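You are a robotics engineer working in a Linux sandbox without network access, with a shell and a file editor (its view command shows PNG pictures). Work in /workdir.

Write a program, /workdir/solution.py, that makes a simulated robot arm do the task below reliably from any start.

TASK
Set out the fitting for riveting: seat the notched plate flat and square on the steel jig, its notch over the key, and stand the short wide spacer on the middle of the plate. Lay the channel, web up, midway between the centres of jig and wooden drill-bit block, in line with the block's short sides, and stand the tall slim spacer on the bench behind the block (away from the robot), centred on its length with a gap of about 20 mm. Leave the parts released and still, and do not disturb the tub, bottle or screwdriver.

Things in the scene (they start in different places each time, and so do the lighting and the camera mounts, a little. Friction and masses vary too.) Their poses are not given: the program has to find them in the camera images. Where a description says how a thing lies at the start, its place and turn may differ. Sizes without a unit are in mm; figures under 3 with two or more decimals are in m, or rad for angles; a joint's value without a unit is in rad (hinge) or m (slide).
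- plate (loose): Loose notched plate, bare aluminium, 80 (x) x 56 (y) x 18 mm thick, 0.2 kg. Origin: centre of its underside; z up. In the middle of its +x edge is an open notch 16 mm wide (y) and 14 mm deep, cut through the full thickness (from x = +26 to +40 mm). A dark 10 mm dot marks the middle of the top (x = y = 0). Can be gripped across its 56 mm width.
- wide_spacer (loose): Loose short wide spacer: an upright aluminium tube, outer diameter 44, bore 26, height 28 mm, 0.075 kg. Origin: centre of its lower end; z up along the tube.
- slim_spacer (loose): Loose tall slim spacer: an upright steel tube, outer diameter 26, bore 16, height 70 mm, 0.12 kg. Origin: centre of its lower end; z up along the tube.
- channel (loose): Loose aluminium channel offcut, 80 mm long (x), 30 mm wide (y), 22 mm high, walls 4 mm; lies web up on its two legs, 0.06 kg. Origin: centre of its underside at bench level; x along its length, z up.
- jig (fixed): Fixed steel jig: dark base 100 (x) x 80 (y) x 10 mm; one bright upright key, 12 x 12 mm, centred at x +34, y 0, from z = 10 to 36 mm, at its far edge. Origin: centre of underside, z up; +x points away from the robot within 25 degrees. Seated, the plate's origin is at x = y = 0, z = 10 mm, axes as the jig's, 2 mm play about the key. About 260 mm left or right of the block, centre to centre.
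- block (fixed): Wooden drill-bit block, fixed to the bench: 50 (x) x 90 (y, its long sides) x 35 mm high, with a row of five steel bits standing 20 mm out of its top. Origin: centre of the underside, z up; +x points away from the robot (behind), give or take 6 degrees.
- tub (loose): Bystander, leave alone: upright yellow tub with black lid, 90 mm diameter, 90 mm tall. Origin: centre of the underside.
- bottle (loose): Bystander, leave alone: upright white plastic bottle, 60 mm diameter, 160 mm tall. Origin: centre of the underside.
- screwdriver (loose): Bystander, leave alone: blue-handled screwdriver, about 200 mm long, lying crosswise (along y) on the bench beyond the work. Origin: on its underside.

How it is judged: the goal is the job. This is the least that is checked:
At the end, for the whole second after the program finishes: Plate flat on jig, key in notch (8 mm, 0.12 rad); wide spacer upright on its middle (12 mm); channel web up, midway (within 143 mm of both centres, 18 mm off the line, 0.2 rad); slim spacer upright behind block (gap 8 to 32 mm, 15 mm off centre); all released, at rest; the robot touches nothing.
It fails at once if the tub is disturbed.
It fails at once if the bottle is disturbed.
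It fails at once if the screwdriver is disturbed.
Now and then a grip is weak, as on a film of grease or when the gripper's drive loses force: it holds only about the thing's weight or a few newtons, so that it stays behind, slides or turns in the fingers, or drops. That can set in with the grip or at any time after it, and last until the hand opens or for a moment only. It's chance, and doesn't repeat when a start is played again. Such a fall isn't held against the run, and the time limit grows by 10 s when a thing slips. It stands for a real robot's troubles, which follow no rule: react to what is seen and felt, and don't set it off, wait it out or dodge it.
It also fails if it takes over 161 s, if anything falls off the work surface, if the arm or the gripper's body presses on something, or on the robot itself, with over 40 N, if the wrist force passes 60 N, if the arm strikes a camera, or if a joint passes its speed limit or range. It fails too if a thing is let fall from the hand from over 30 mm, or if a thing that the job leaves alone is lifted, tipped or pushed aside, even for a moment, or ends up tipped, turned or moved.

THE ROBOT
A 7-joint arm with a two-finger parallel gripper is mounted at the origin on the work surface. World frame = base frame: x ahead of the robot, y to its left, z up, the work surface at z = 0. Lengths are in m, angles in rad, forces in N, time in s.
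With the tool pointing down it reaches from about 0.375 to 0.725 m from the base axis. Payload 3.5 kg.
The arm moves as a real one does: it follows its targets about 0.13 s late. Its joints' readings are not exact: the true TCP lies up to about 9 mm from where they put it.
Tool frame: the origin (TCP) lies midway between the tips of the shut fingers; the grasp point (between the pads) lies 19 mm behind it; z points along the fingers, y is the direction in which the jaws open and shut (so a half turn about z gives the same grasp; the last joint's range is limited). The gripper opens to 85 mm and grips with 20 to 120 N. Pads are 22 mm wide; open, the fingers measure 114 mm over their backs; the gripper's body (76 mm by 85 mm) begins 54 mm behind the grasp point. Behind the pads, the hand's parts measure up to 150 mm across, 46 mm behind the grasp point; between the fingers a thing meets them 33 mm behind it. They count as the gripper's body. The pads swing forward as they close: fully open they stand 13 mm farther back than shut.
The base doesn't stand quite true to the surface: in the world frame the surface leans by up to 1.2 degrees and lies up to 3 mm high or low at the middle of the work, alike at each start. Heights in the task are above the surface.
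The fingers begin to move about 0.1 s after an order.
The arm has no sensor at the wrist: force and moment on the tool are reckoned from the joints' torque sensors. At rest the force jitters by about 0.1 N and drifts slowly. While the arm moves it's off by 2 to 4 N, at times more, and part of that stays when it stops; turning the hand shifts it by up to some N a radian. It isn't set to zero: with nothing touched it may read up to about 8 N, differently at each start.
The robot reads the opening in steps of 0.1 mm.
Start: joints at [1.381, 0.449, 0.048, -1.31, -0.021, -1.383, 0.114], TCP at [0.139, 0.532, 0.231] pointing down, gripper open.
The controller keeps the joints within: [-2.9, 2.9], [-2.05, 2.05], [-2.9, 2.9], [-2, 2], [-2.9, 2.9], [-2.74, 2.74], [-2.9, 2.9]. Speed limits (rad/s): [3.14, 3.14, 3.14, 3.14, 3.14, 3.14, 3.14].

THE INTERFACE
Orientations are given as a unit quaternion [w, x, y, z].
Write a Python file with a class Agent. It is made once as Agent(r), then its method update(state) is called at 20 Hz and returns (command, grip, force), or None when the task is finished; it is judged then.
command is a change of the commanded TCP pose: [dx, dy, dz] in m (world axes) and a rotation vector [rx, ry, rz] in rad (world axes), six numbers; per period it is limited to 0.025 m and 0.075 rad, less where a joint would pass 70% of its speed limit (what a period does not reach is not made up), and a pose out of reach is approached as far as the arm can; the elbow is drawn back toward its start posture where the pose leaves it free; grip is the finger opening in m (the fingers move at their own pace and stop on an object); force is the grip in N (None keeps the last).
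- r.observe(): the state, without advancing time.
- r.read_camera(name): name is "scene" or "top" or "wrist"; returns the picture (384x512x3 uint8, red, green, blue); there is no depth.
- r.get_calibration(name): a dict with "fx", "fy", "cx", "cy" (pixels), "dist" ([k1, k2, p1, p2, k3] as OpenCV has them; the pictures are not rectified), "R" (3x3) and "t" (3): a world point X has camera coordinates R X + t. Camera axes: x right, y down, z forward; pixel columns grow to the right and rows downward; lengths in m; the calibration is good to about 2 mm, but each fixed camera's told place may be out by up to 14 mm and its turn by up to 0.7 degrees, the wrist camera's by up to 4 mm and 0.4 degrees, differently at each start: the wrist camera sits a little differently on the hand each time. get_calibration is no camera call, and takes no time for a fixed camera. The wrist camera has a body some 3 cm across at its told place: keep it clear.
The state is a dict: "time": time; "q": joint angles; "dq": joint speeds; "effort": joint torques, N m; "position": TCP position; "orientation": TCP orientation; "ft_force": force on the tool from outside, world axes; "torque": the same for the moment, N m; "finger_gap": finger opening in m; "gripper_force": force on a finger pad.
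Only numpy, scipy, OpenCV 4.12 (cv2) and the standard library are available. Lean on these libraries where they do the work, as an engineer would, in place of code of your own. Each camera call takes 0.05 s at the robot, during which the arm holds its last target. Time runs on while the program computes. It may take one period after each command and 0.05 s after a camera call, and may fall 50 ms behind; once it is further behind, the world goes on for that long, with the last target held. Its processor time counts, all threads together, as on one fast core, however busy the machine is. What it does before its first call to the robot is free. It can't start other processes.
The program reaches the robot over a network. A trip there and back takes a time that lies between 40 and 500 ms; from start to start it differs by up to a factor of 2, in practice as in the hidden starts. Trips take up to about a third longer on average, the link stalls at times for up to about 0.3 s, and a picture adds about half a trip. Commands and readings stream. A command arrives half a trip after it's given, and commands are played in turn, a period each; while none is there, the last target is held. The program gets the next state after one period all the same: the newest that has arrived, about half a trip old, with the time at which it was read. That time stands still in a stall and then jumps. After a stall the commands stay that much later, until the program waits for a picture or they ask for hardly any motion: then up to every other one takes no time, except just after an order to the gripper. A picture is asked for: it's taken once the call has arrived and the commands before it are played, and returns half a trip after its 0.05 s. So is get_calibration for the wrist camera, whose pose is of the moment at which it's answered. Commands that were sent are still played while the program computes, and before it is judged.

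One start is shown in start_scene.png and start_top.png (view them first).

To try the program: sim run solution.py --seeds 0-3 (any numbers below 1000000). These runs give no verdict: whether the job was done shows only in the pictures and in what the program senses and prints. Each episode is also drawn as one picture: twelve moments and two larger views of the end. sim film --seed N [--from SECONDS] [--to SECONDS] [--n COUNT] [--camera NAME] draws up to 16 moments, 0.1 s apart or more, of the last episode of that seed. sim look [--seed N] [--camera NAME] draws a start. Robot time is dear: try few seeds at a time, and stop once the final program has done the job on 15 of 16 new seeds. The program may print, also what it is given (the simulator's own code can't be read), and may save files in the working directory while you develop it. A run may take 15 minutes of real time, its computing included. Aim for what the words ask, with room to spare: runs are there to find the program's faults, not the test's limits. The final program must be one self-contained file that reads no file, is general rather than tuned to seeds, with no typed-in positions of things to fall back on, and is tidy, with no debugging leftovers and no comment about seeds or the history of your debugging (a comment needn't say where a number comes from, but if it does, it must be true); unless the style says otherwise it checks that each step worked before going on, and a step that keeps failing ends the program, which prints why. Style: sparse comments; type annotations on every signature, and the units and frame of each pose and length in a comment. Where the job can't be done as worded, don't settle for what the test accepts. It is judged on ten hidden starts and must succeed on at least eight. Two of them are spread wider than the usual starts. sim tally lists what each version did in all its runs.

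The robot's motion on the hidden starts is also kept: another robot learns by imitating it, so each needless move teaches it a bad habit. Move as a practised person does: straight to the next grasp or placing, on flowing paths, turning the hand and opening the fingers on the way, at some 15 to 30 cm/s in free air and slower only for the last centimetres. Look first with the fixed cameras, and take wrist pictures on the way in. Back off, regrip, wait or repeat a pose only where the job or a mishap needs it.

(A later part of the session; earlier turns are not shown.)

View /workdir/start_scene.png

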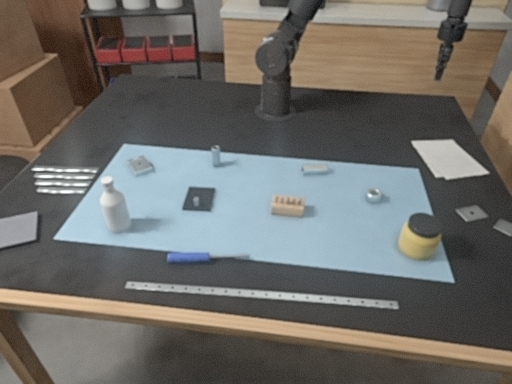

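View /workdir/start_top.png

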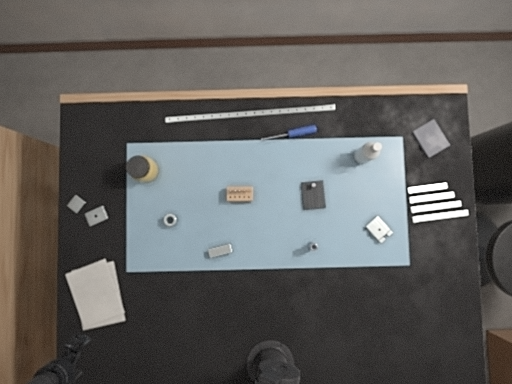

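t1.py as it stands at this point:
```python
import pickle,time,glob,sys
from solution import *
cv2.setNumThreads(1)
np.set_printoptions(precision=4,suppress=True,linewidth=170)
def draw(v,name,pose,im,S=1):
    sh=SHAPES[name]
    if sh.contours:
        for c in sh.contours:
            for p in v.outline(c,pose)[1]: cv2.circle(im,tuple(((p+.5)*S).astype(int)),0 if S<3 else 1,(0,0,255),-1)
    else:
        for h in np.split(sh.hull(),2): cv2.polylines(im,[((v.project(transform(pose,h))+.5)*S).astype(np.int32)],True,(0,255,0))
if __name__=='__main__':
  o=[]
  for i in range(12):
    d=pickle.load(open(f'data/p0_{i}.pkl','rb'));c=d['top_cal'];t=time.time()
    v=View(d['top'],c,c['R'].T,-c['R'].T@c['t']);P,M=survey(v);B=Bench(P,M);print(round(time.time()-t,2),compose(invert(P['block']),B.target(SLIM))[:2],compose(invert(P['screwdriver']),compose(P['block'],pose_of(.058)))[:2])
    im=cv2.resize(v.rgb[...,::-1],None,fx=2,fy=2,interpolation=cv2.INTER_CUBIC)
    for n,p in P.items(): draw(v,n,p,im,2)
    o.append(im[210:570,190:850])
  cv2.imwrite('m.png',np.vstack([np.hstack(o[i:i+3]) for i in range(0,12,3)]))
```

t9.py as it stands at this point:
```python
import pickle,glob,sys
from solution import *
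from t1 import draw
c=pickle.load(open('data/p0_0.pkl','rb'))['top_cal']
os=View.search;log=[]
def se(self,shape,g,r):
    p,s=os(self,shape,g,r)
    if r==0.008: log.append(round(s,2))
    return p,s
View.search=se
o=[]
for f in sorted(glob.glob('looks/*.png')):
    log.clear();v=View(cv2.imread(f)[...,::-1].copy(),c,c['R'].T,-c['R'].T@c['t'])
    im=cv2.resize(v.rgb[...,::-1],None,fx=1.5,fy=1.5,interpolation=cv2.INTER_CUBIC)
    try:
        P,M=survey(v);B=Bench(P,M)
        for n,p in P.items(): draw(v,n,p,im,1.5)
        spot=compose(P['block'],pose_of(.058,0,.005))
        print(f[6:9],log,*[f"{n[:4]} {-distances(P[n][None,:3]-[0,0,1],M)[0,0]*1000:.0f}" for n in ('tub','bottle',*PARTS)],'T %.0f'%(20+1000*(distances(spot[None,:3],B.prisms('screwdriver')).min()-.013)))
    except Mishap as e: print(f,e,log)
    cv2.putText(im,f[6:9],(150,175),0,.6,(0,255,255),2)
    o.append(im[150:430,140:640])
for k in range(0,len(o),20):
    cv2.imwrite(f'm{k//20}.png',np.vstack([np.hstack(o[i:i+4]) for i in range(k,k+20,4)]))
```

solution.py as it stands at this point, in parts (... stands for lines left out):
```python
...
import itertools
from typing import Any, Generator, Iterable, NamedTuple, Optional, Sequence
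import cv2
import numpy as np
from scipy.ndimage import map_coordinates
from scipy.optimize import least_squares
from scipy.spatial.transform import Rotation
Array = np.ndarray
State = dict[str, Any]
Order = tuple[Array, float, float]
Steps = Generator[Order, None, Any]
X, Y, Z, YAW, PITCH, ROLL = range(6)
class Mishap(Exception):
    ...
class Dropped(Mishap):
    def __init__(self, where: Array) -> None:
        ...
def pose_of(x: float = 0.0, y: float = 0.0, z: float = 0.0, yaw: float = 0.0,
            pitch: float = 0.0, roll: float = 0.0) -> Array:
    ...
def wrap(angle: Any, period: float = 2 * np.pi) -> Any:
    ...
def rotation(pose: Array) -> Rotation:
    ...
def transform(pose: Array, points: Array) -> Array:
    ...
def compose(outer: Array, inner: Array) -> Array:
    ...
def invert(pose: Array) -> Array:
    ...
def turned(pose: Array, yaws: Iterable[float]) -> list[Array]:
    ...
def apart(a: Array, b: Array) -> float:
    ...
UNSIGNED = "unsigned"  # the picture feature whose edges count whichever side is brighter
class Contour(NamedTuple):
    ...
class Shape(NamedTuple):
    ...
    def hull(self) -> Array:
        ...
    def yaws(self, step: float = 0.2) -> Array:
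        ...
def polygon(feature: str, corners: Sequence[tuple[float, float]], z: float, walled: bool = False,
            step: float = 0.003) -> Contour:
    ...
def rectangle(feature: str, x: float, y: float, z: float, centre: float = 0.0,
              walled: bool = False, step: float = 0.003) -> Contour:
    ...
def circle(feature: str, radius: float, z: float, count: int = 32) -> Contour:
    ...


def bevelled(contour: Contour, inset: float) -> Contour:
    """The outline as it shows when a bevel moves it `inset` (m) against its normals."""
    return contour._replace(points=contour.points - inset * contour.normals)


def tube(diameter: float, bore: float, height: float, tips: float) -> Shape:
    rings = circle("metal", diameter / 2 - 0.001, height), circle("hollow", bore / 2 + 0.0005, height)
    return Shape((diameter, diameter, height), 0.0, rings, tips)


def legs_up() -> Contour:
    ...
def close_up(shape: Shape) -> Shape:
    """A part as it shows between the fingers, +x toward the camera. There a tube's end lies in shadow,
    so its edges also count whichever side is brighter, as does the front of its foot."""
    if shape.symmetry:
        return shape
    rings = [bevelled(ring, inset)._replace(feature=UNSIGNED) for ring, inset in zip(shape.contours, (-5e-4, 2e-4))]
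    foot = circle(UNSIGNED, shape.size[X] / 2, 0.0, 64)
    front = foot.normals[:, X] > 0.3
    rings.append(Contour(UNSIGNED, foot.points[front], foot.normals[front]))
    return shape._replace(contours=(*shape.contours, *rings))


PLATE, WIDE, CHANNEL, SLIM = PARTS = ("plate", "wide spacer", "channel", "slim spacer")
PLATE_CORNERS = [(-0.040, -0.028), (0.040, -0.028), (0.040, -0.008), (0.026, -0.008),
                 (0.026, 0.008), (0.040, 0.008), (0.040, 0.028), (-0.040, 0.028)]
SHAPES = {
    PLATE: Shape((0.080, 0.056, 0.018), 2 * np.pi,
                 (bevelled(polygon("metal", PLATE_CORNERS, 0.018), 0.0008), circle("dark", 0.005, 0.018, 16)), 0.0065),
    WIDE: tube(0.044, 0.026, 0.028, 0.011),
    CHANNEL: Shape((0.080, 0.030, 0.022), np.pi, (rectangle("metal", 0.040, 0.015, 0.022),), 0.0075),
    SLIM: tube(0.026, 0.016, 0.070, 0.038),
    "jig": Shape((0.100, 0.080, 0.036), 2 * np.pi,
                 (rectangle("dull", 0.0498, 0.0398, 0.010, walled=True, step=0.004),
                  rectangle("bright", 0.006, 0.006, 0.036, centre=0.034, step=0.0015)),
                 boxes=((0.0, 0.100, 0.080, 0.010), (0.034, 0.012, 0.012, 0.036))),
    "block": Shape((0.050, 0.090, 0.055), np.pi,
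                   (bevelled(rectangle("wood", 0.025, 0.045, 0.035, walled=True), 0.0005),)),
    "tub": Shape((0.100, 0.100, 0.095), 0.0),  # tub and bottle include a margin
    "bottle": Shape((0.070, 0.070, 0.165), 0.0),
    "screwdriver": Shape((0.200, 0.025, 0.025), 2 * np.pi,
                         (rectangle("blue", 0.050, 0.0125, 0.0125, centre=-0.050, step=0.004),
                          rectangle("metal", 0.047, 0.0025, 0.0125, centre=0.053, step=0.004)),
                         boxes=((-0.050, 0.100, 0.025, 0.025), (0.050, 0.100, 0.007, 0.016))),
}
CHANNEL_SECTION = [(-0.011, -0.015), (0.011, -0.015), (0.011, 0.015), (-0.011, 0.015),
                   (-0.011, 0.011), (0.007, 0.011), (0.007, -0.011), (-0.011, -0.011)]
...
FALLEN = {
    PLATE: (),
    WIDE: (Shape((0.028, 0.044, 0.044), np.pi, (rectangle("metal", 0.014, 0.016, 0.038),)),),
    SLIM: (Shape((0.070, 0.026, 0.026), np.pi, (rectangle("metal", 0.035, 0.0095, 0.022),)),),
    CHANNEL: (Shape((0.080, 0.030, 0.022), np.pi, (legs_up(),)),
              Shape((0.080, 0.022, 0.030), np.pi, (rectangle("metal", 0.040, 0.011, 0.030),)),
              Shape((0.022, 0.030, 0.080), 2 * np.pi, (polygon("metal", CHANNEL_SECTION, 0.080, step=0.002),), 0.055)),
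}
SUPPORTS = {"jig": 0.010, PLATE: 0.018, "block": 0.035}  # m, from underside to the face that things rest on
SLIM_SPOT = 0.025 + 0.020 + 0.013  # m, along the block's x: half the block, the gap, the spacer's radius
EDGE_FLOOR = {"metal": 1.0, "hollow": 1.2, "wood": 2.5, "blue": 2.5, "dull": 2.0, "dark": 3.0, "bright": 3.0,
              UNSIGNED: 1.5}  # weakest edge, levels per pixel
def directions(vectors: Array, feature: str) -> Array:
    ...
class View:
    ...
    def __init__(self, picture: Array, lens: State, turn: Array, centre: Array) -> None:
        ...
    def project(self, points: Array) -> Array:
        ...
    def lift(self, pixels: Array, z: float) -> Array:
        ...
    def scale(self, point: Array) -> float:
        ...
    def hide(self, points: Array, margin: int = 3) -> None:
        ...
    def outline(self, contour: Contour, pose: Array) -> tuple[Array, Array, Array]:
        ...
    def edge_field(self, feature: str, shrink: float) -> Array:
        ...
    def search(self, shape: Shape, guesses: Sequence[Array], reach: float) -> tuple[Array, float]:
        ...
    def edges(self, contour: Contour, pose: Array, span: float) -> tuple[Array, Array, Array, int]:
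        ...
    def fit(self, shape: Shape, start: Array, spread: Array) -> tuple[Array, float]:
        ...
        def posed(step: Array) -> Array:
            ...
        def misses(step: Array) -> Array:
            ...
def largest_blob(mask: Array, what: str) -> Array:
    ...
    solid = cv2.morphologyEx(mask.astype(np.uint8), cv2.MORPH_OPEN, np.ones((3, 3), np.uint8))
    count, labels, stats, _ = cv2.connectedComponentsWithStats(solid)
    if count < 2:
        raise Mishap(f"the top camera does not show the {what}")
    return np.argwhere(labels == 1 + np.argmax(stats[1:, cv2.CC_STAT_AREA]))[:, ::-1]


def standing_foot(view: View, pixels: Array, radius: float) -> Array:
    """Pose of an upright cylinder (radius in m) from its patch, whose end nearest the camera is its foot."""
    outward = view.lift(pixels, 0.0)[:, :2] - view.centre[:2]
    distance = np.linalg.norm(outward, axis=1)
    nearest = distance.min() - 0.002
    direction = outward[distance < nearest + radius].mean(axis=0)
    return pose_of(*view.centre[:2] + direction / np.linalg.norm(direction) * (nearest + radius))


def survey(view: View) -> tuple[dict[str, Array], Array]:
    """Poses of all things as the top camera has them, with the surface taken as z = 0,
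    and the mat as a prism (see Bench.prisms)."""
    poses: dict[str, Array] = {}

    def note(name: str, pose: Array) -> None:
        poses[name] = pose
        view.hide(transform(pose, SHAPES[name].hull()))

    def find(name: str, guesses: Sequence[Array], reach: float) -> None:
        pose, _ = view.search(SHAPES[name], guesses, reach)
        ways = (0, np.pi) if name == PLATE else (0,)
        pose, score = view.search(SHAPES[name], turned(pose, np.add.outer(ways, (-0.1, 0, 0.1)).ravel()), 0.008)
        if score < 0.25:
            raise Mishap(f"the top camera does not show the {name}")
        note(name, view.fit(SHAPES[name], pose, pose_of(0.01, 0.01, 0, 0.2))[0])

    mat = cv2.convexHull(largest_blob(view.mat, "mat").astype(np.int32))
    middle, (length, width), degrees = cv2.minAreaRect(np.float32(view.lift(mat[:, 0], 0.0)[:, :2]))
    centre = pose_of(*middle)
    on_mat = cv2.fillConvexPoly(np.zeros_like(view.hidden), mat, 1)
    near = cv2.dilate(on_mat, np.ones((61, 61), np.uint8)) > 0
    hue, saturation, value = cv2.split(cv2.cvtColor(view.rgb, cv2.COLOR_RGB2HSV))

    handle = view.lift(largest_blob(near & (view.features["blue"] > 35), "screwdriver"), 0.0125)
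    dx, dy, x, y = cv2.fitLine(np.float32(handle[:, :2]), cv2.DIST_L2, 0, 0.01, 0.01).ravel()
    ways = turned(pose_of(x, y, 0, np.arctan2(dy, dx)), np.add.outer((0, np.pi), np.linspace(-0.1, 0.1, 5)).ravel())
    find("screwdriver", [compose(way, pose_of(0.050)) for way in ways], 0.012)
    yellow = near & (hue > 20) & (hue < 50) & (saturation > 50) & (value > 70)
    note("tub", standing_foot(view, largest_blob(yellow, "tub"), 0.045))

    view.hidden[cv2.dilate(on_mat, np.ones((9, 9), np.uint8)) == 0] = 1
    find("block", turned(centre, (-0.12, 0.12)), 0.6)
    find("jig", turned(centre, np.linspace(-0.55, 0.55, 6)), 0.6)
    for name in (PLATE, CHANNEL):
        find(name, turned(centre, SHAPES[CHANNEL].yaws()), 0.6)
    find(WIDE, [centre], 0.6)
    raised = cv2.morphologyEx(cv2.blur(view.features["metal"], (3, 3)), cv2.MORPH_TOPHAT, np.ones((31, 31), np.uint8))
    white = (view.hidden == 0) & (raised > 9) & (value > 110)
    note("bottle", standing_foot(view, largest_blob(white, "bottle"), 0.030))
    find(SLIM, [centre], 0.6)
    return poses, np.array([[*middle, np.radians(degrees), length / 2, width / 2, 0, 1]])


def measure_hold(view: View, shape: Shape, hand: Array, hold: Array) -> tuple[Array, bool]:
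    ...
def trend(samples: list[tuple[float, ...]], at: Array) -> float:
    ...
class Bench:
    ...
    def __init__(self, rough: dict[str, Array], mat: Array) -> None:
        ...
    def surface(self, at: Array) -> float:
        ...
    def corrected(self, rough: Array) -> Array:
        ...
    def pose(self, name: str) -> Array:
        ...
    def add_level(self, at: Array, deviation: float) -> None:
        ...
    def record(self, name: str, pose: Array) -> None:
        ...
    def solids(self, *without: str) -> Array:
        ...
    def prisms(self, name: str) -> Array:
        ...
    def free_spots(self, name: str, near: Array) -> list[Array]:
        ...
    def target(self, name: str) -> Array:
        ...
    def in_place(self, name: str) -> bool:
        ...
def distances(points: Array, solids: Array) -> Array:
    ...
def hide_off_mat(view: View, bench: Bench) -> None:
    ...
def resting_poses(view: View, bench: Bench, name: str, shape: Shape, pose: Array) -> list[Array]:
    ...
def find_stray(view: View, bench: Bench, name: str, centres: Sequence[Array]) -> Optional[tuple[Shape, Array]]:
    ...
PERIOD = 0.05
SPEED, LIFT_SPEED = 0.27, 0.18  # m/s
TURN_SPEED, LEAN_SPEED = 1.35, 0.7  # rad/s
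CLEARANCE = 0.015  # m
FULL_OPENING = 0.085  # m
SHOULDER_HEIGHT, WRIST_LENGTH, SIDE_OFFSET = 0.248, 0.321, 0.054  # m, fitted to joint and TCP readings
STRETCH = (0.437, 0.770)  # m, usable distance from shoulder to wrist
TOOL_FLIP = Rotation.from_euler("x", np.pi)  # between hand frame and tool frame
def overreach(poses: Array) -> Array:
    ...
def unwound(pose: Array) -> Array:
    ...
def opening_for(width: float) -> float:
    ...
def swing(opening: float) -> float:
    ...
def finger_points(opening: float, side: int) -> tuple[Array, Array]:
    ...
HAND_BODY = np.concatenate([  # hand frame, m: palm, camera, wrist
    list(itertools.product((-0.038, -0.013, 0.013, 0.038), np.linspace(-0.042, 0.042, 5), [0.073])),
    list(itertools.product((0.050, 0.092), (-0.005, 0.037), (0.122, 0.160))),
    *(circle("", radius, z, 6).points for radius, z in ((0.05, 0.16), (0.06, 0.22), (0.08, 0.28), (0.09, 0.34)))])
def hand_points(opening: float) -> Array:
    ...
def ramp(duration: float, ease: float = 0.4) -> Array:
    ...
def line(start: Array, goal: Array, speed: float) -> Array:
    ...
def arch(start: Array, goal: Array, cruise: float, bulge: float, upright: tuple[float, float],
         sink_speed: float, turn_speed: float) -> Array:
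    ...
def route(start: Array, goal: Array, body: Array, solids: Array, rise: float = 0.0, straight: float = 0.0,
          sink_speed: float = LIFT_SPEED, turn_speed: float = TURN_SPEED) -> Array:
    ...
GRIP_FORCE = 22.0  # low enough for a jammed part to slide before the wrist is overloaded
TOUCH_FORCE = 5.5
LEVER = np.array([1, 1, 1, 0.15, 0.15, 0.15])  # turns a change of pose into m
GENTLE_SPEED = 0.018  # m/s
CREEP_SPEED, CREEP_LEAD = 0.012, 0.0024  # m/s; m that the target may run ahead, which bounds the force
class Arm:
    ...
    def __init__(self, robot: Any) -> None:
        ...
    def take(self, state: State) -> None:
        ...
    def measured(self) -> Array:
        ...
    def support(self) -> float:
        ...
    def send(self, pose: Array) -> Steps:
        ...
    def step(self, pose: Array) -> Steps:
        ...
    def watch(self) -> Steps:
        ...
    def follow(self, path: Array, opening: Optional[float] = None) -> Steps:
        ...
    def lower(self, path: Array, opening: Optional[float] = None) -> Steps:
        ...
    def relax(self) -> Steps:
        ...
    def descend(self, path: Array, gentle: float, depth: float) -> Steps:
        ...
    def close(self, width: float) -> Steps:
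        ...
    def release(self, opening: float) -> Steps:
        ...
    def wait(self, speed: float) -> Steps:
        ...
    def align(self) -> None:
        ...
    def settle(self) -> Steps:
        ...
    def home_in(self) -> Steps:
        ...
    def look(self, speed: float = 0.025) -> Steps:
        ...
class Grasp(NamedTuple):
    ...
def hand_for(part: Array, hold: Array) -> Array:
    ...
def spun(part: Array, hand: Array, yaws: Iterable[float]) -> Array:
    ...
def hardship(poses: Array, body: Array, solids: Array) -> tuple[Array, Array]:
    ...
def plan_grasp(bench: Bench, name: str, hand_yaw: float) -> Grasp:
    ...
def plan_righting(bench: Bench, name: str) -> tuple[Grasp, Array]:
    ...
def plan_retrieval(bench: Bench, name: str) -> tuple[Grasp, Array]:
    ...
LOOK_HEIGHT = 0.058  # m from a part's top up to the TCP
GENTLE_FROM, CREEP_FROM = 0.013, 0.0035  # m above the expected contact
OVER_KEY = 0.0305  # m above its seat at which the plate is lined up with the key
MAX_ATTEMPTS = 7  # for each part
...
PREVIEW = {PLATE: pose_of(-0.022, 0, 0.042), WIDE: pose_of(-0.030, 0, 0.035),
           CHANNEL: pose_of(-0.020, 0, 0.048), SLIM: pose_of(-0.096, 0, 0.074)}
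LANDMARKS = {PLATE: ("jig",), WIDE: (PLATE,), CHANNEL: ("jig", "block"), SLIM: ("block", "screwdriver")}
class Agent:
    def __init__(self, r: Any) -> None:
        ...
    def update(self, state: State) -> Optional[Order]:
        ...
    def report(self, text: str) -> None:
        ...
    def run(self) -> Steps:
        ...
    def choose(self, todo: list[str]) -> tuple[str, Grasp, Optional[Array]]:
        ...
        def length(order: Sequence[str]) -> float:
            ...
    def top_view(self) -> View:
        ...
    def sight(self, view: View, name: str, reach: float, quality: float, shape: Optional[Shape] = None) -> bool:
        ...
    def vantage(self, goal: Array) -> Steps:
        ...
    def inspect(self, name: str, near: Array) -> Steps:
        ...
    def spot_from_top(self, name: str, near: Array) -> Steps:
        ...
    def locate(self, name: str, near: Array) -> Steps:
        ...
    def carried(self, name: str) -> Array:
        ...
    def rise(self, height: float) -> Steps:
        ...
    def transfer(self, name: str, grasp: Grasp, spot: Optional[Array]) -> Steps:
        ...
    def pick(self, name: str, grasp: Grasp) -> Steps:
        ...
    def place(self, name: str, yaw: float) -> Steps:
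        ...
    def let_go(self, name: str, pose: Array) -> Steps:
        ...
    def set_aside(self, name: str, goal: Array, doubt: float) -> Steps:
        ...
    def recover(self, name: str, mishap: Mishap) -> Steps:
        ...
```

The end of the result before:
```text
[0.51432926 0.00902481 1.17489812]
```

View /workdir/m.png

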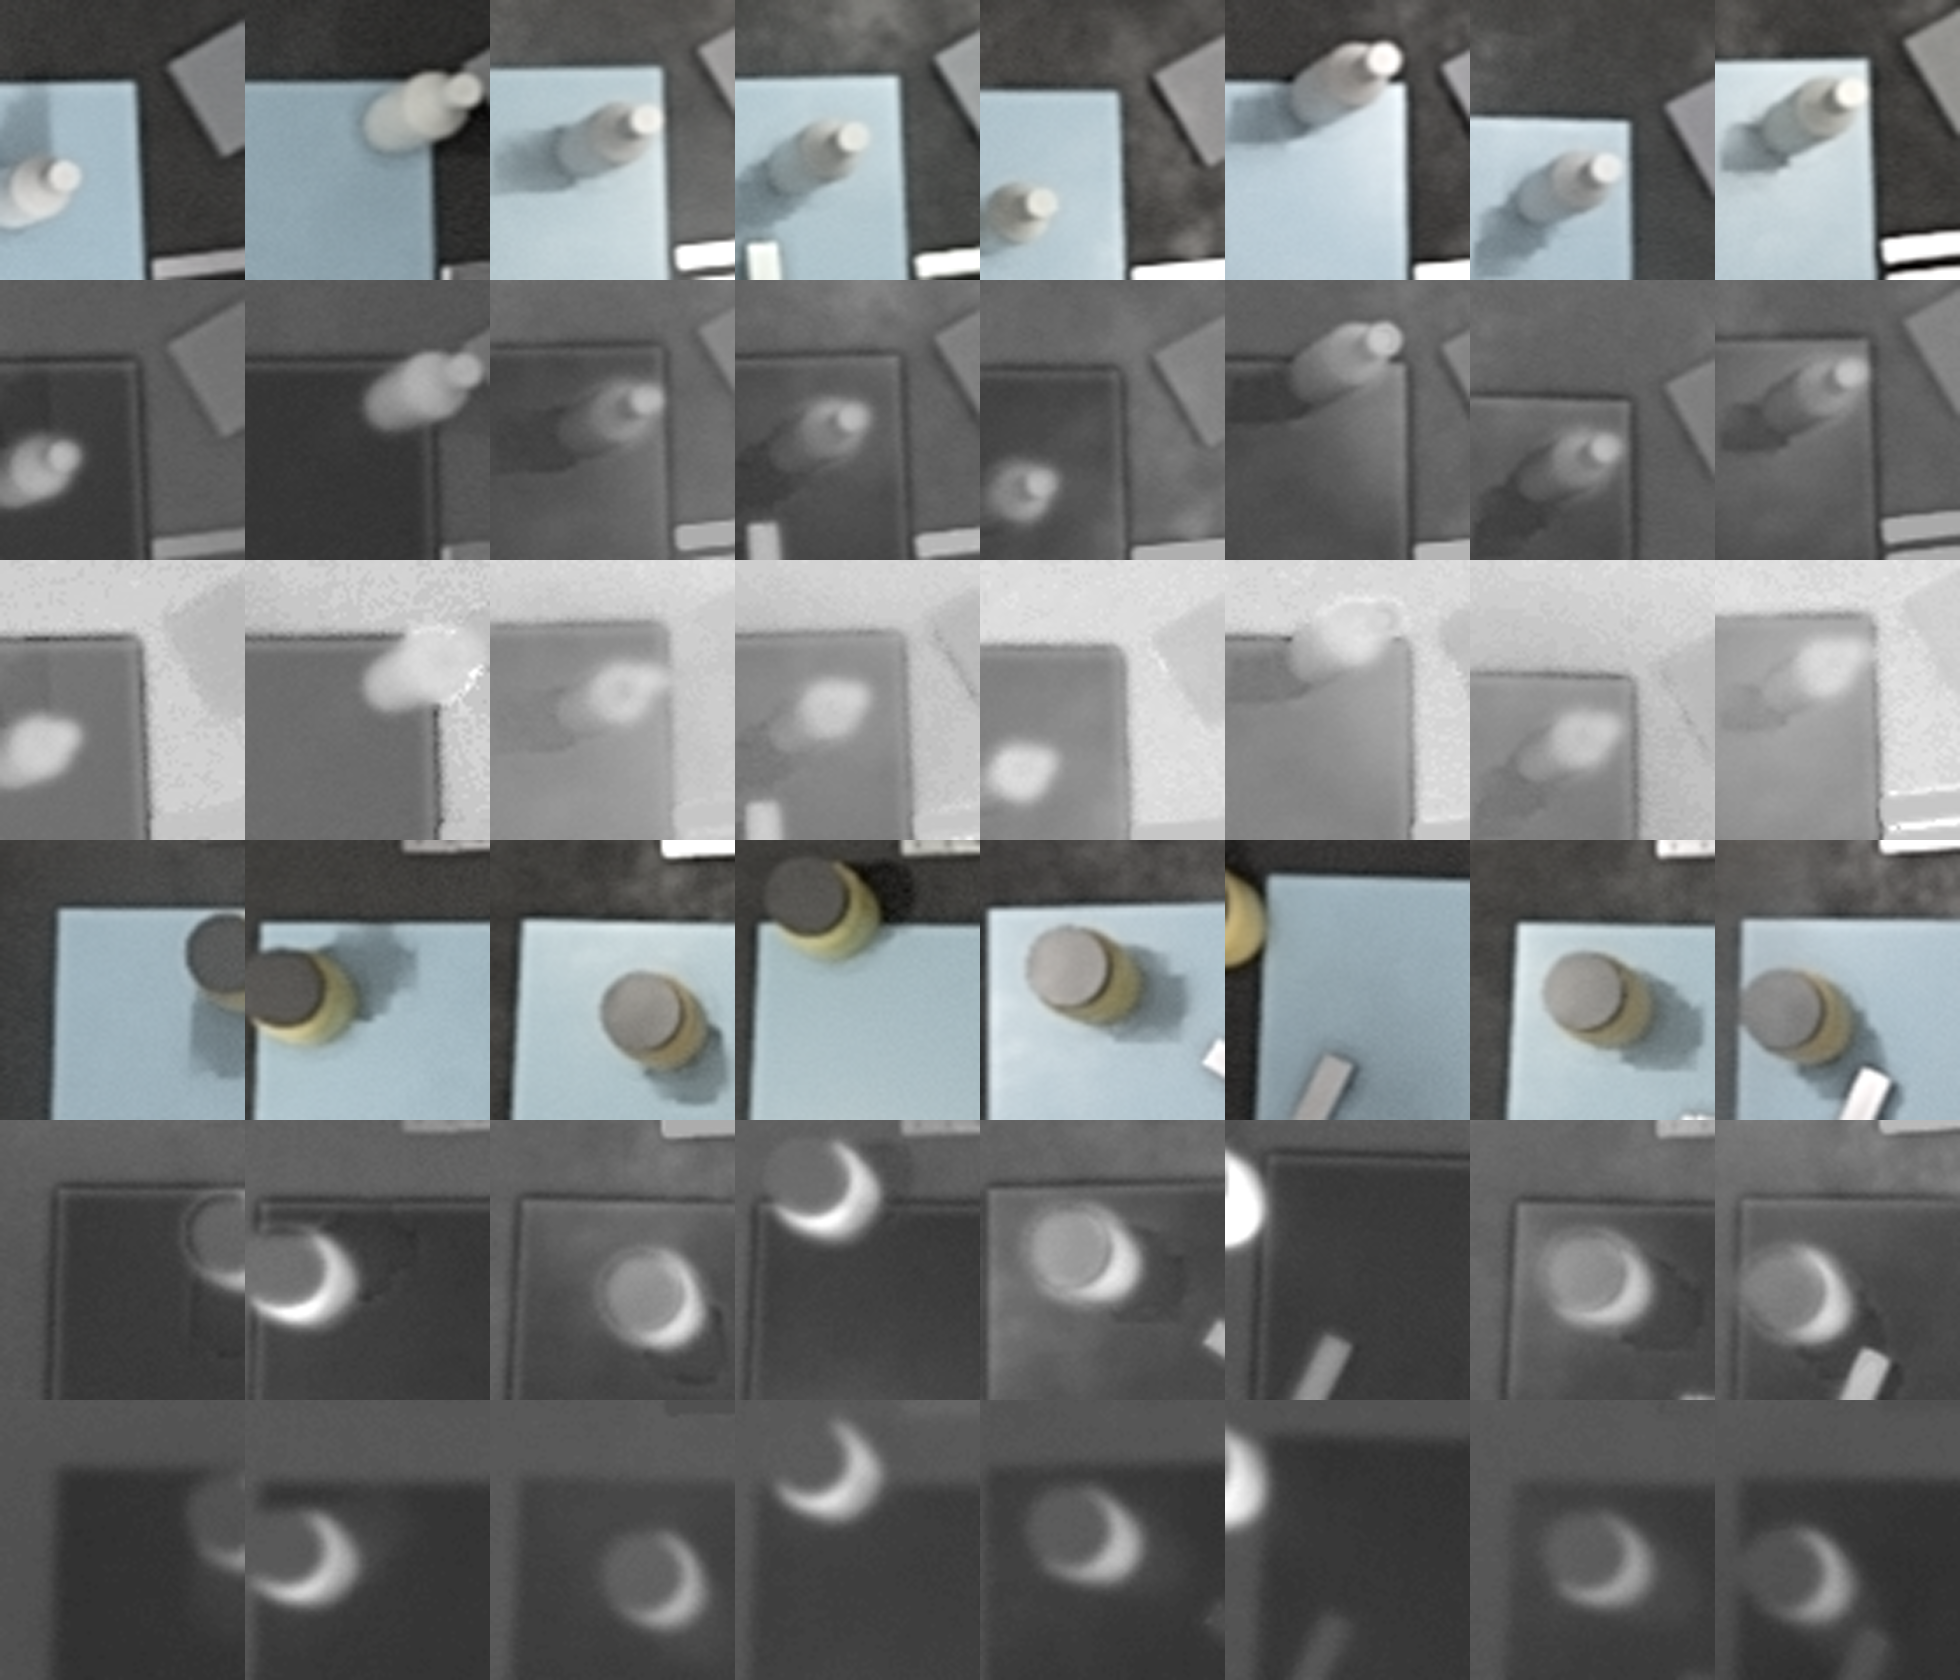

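```bash
cd /workdir && cp solution.py v3.py && python3 - <<'E'
exec(open('ed.py').read())
rep('''def tube(diameter''','''def front(contour: Contour, least: float) -> Contour:
    """The stretch of an outline whose normals have an x of more than `least`."""
    keep = contour.normals[:, X] > least
    return contour._replace(points=contour.points[keep], normals=contour.normals[keep])


def flanks(feature: str, radius: float, height: float) -> Contour:
    """The sides of an upright cylinder seen from +x; m, own frame."""
    rows = np.array(list(itertools.product([0.0], (-1.0, 1.0), np.linspace(0.2, 1, 8))))
    return Contour(feature, rows * [0, radius, height], rows * [0, 1, 0])


def tube(diameter''')
rep('''    foot = circle(UNSIGNED, shape.size[X] / 2, 0.0, 64)
    front = foot.normals[:, X] > 0.3
    rings.append(Contour(UNSIGNED, foot.points[front], foot.normals[front]))
    return shape._replace(contours=(*shape.contours, *rings))''','''    foot = front(circle(UNSIGNED, shape.size[X] / 2, 0.0, 64), 0.3)
    return shape._replace(contours=(*shape.contours, *rings, foot))''')
rep('''    "tub": Shape((0.100, 0.100, 0.095), 0.0),  # tub and bottle include a margin
    "bottle": Shape((0.070, 0.070, 0.165), 0.0),
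''','''    # The sizes of tub and bottle include a margin; their outlines are those seen from +x.
    "tub": Shape((0.100, 0.100, 0.095), 0.0,
                 (front(circle("metal", 0.045, 0.0, 48), 0.0), front(circle("hollow", 0.040, 0.078, 48), 0.3))),
    "bottle": Shape((0.070, 0.070, 0.165), 0.0,
                    (circle("metal", 0.015, 0.160, 24), front(circle("metal", 0.030, 0.0, 24), 0.0),
                     flanks("metal", 0.030, 0.120))),
''')
a=s.index('def standing_foot');b=s.index('def survey')
rep(s[a:b],'')
a=s.index('    def note(name');b=s.index('    def find(name')
rep(s[a:b],'')
rep('''        note(name, view.fit(SHAPES[name], pose, pose_of(0.01, 0.01, 0, 0.2))[0])
''','''        poses[name], _ = view.fit(SHAPES[name], pose, pose_of(0.01, 0.01, 0, 0.2))
        view.hide(transform(poses[name], SHAPES[name].hull()))
''')
a=s.index('    near = cv2.dilate(on_mat');b=s.index('    find("block"')
rep(s[a:b],'''    near = cv2.dilate(on_mat, np.ones((81, 81), np.uint8)) > 0

    handle = view.lift(largest_blob(near & (view.features["blue"] > 35), "screwdriver"), 0.0125)
    dx, dy, x, y = cv2.fitLine(np.float32(handle[:, :2]), cv2.DIST_L2, 0, 0.01, 0.01).ravel()
    ways = turned(pose_of(x, y, 0, np.arctan2(dy, dx)), np.add.outer((0, np.pi), np.linspace(-0.1, 0.1, 5)).ravel())
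    find("screwdriver", [compose(way, pose_of(0.050)) for way in ways], 0.012)
    tiles = view.lift(28 * np.argwhere(near[::28, ::28])[:, ::-1], 0.0)
    facing = [pose_of(*tile, np.arctan2(*(view.centre - tile)[1::-1])) for tile in tiles]
    for name in ("tub", "bottle"):
        find(name, facing, 0.05)

    view.hidden[cv2.dilate(on_mat, np.ones((13, 13), np.uint8)) == 0] = 1
''')
a=s.index('    find(WIDE, [centre]');b=s.index('    return poses, np.array')
rep(s[a:b],'''    for name in (WIDE, SLIM):
        find(name, [centre], 0.6)
''')
save()
E
cat > t9.py <<'E'
import pickle,glob,sys,time
from solution import *
from t1 import draw
cv2.setNumThreads(1)
c=pickle.load(open('data/p0_0.pkl','rb'))['top_cal']
os=View.search;log=[]
def se(self,shape,g,r):
    p,s=os(self,shape,g,r)
    if r==0.008: log.append(round(s,2))
    if len(g)>60:
        h=self.hidden.copy();self.hide(transform(p,shape.hull()));log.append(-round(os(self,shape,g,r)[1],2));self.hidden=h
    return p,s
if 'second' in sys.argv: View.search=se
o=[]
for f in sorted(glob.glob('looks/*.png')):
    log.clear();v=View(cv2.imread(f)[...,::-1].copy(),c,c['R'].T,-c['R'].T@c['t'])
    im=cv2.resize(v.rgb[...,::-1],None,fx=1.5,fy=1.5,interpolation=cv2.INTER_CUBIC)
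    try:
        t=time.process_time();P,M=survey(v);t=time.process_time()-t;B=Bench(P,M)
        for n,p in P.items(): draw(v,n,p,im,1.5)
        print(f[6:9],'%.2f'%t,log,P['screwdriver'][3].round(2))
    except Mishap as e: print(f,e,log)
    cv2.putText(im,f[6:9],(150,175),0,.6,(0,255,255),2)
    o.append(im[140:420,140:640])
for k in range(0,len(o),20):
    cv2.imwrite(f'm{k//20}.png',np.vstack([np.hstack(o[i:i+4]) for i in range(k,k+20,4)]))
E
python3 t9.py second
```

```text
200 3.41 [0.72, -0.56, 0.89, -0.69, 0.73, 0.55, 0.73, 0.8, 0.81, 0.76, 0.51] 1.6
201 2.90 [0.55, -0.38, 0.89, -0.64, 0.71, 0.64, 0.74, 0.81, 0.83, 0.75, 0.52] 1.64
202 3.03 [0.65, -0.61, 0.82, -0.57, 0.74, 0.63, 0.72, 0.81, 0.84, 0.85, 0.44] 1.56
203 2.89 [0.64, -0.51, 0.88, -0.61, 0.73, 0.62, 0.73, 0.79, 0.81, 0.78, 0.59] 1.76
204 2.67 [0.71, -0.41, 0.84, -0.68, 0.72, 0.63, 0.75, 0.8, 0.82, 0.83, 0.55] 1.6
205 2.75 [0.56, -0.55, 0.85, -0.5, 0.67, 0.65, 0.71, 0.79, 0.78, 0.8, 0.48] 1.68
206 2.55 [0.71, -0.47, 0.86, -0.67, 0.69, 0.51, 0.72, 0.76, 0.8, 0.81, 0.52] 1.73
207 2.93 [0.7, -0.52, 0.85, -0.64, 0.69, 0.62, 0.74, 0.78, 0.83, 0.8, 0.57] 1.5
208 3.22 [0.54, -0.55, 0.9, -0.57, 0.72, 0.62, 0.75, 0.76, 0.78, 0.79, 0.5] 1.55
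209 3.54 [0.67, -0.4, 0.85, -0.61, 0.71, 0.62, 0.72, 0.75, 0.8, 0.82, 0.54] 1.76
210 3.03 [0.67, -0.49, 0.86, -0.57, 0.71, 0.62, 0.74, 0.78, 0.84, 0.81, 0.56] 1.6
211 2.53 [0.74, -0.55, 0.89, -0.52, 0.71, 0.66, 0.75, 0.78, 0.78, 0.79, 0.51] 1.75
212 2.69 [0.61, -0.5, 0.77, -0.55, 0.72, 0.6, 0.69, 0.74, 0.72, 0.82, 0.43] 1.46
213 2.72 [0.68, -0.5, 0.84, -0.52, 0.69, 0.51, 0.71, 0.79, 0.75, 0.81, 0.58] 1.36
214 2.98 [0.56, -0.54, 0.87, -0.63, 0.64, 0.62, 0.7, 0.78, 0.83, 0.74, 0.52] 1.7
215 2.72 [0.56, -0.53, 0.7, -0.65, 0.72, 0.66, 0.72, 0.8, 0.8, 0.79, 0.59] 1.65
216 2.42 [0.61, -0.54, 0.79, -0.59, 0.69, 0.63, 0.75, 0.8, 0.78, 0.87, 0.55] 1.6
217 2.69 [0.49, -0.41, 0.89, -0.62, 0.69, 0.67, 0.7, 0.78, 0.83, 0.85, 0.46] 1.46
218 2.17 [0.66, -0.57, 0.76, -0.55, 0.72, 0.66, 0.71, 0.82, 0.81, 0.78, 0.49] 1.36
219 2.43 [0.64, -0.56, 0.88, -0.64, 0.69, 0.59, 0.66, 0.82, 0.79, 0.84, 0.51] 1.64
looks/220.png the top camera does not show the block [0.64, -0.51, 0.88, -0.51, 0.51, 0.14]
221 2.73 [0.44, -0.36, 0.84, -0.55, 0.72, 0.6, 0.68, 0.79, 0.79, 0.8, 0.55] 1.63
222 3.31 [0.61, -0.49, 0.8, -0.6, 0.72, 0.6, 0.68, 0.78, 0.81, 0.74, 0.47] 1.55
223 2.78 [0.65, -0.55, 0.84, -0.51, 0.74, 0.56, 0.71, 0.78, 0.83, 0.79, 0.57] 1.44
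224 3.10 [0.65, -0.5, 0.81, -0.53, 0.68, 0.6, 0.69, 0.76, 0.81, 0.79, 0.54] 1.87
225 3.28 [0.68, -0.51, 0.77, -0.6, 0.71, 0.61, 0.73, 0.8, 0.79, 0.81, 0.6] 1.63
looks/226.png the top camera does not show the block [0.52, -0.6, 0.86, -0.57, 0.61, 0.16]
looks/227.png the top camera does not show the block [0.54, -0.52, 0.85, -0.64, 0.65, 0.19]
228 3.28 [0.58, -0.54, 0.86, -0.52, 0.48, 0.59, 0.71, 0.77, 0.82, 0.81, 0.49] 1.24
229 3.28 [0.6, -0.48, 0.84, -0.68, 0.72, 0.62, 0.71, 0.78, 0.82, 0.81, 0.56] 1.57
looks/230.png the top camera does not show the block [0.68, -0.44, 0.88, -0.6, 0.69, 0.18]
231 3.44 [0.63, -0.49, 0.82, -0.56, 0.64, 0.57, 0.71, 0.76, 0.78, 0.77, 0.51] 1.49
232 2.62 [0.67, -0.58, 0.88, -0.53, 0.69, 0.58, 0.73, 0.74, 0.81, 0.78, 0.49] 1.59
233 2.37 [0.71, -0.53, 0.84, -0.56, 0.74, 0.62, 0.75, 0.76, 0.79, 0.8, 0.57] 1.27
234 2.87 [0.73, -0.5, 0.87, -0.54, 0.72, 0.61, 0.74, 0.81, 0.81, 0.78, 0.62] 1.35
235 2.43 [0.61, -0.46, 0.7, -0.68, 0.73, 0.61, 0.7, 0.8, 0.75, 0.78, 0.48] 1.66
236 1.94 [0.63, -0.6, 0.82, -0.61, 0.7, 0.65, 0.72, 0.81, 0.84, 0.79, 0.47] 1.9
237 2.11 [0.65, -0.51, 0.84, -0.53, 0.53, 0.66, 0.73, 0.5, 0.81, 0.84, 0.46] 1.34
238 2.32 [0.69, -0.44, 0.79, -0.55, 0.73, 0.6, 0.74, 0.79, 0.81, 0.84, 0.55] 1.81
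looks/239.png the top camera does not show the block [0.47, -0.4, 0.89, -0.63, 0.54, 0.04]
240 2.92 [0.69, -0.38, 0.86, -0.69, 0.74, 0.64, 0.74, 0.8, 0.82, 0.82, 0.56] 1.3
241 3.08 [0.58, -0.52, 0.71, -0.54, 0.73, 0.64, 0.74, 0.77, 0.84, 0.8, 0.53] 1.7
242 3.37 [0.66, -0.43, 0.74, -0.66, 0.71, 0.64, 0.7, 0.77, 0.83, 0.81, 0.5] 1.43
243 3.09 [0.61, -0.46, 0.88, -0.6, 0.54, 0.61, 0.73, 0.78, 0.77, 0.82, 0.56] 1.34
244 3.09 [0.68, -0.46, 0.76, -0.7, 0.75, 0.62, 0.73, 0.8, 0.84, 0.81, 0.6] 1.55
245 3.49 [0.64, -0.39, 0.87, -0.65, 0.68, 0.55, 0.72, 0.73, 0.78, 0.81, 0.49] 1.78
246 3.09 [0.59, -0.42, 0.88, -0.65, 0.75, 0.64, 0.76, 0.8, 0.82, 0.87, 0.57] 1.63
247 3.27 [0.62, -0.54, 0.86, -0.62, 0.75, 0.64, 0.74, 0.79, 0.82, 0.82, 0.46] 1.59
248 2.71 [0.56, -0.41, 0.86, -0.59, 0.73, 0.6, 0.72, 0.79, 0.8, 0.8, 0.46] -1.52
249 2.58 [0.58, -0.45, 0.88, -0.67, 0.7, 0.6, 0.72, 0.8, 0.81, 0.85, 0.58] 1.77
250 3.34 [0.66, -0.53, 0.88, -0.66, 0.76, 0.58, 0.74, 0.81, 0.85, 0.81, 0.66] 1.66
251 3.17 [0.7, -0.59, 0.88, -0.57, 0.58, 0.63, 0.74, 0.41, 0.39, 0.85, 0.57] 1.87
252 3.23 [0.69, -0.4, 0.86, -0.61, 0.72, 0.64, 0.73, 0.75, 0.81, 0.79, 0.56] 1.61
253 3.01 [0.52, -0.42, 0.86, -0.63, 0.62, 0.59, 0.68, 0.48, 0.81, 0.82, 0.52] 1.59
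254 2.81 [0.65, -0.48, 0.7, -0.56, 0.69, 0.58, 0.71, 0.8, 0.8, 0.75, 0.52] 1.87
255 3.19 [0.59, -0.45, 0.86, -0.58, 0.69, 0.63, 0.73, 0.81, 0.84, 0.8, 0.59] 1.37
256 2.85 [0.65, -0.55, 0.87, -0.53, 0.34, 0.63, 0.7, 0.79, 0.84, 0.78, 0.58] 1.86
257 3.31 [0.68, -0.58, 0.73, -0.59, 0.72, 0.64, 0.73, 0.79, 0.84, 0.8, 0.54] 1.5
258 2.24 [0.7, -0.48, 0.74, -0.67, 0.7, 0.65, 0.74, 0.79, 0.82, 0.8, 0.56] 1.58
259 3.04 [0.64, -0.43, 0.88, -0.64, 0.68, 0.63, 0.74, 0.8, 0.82, 0.8, 0.58] 1.45
```

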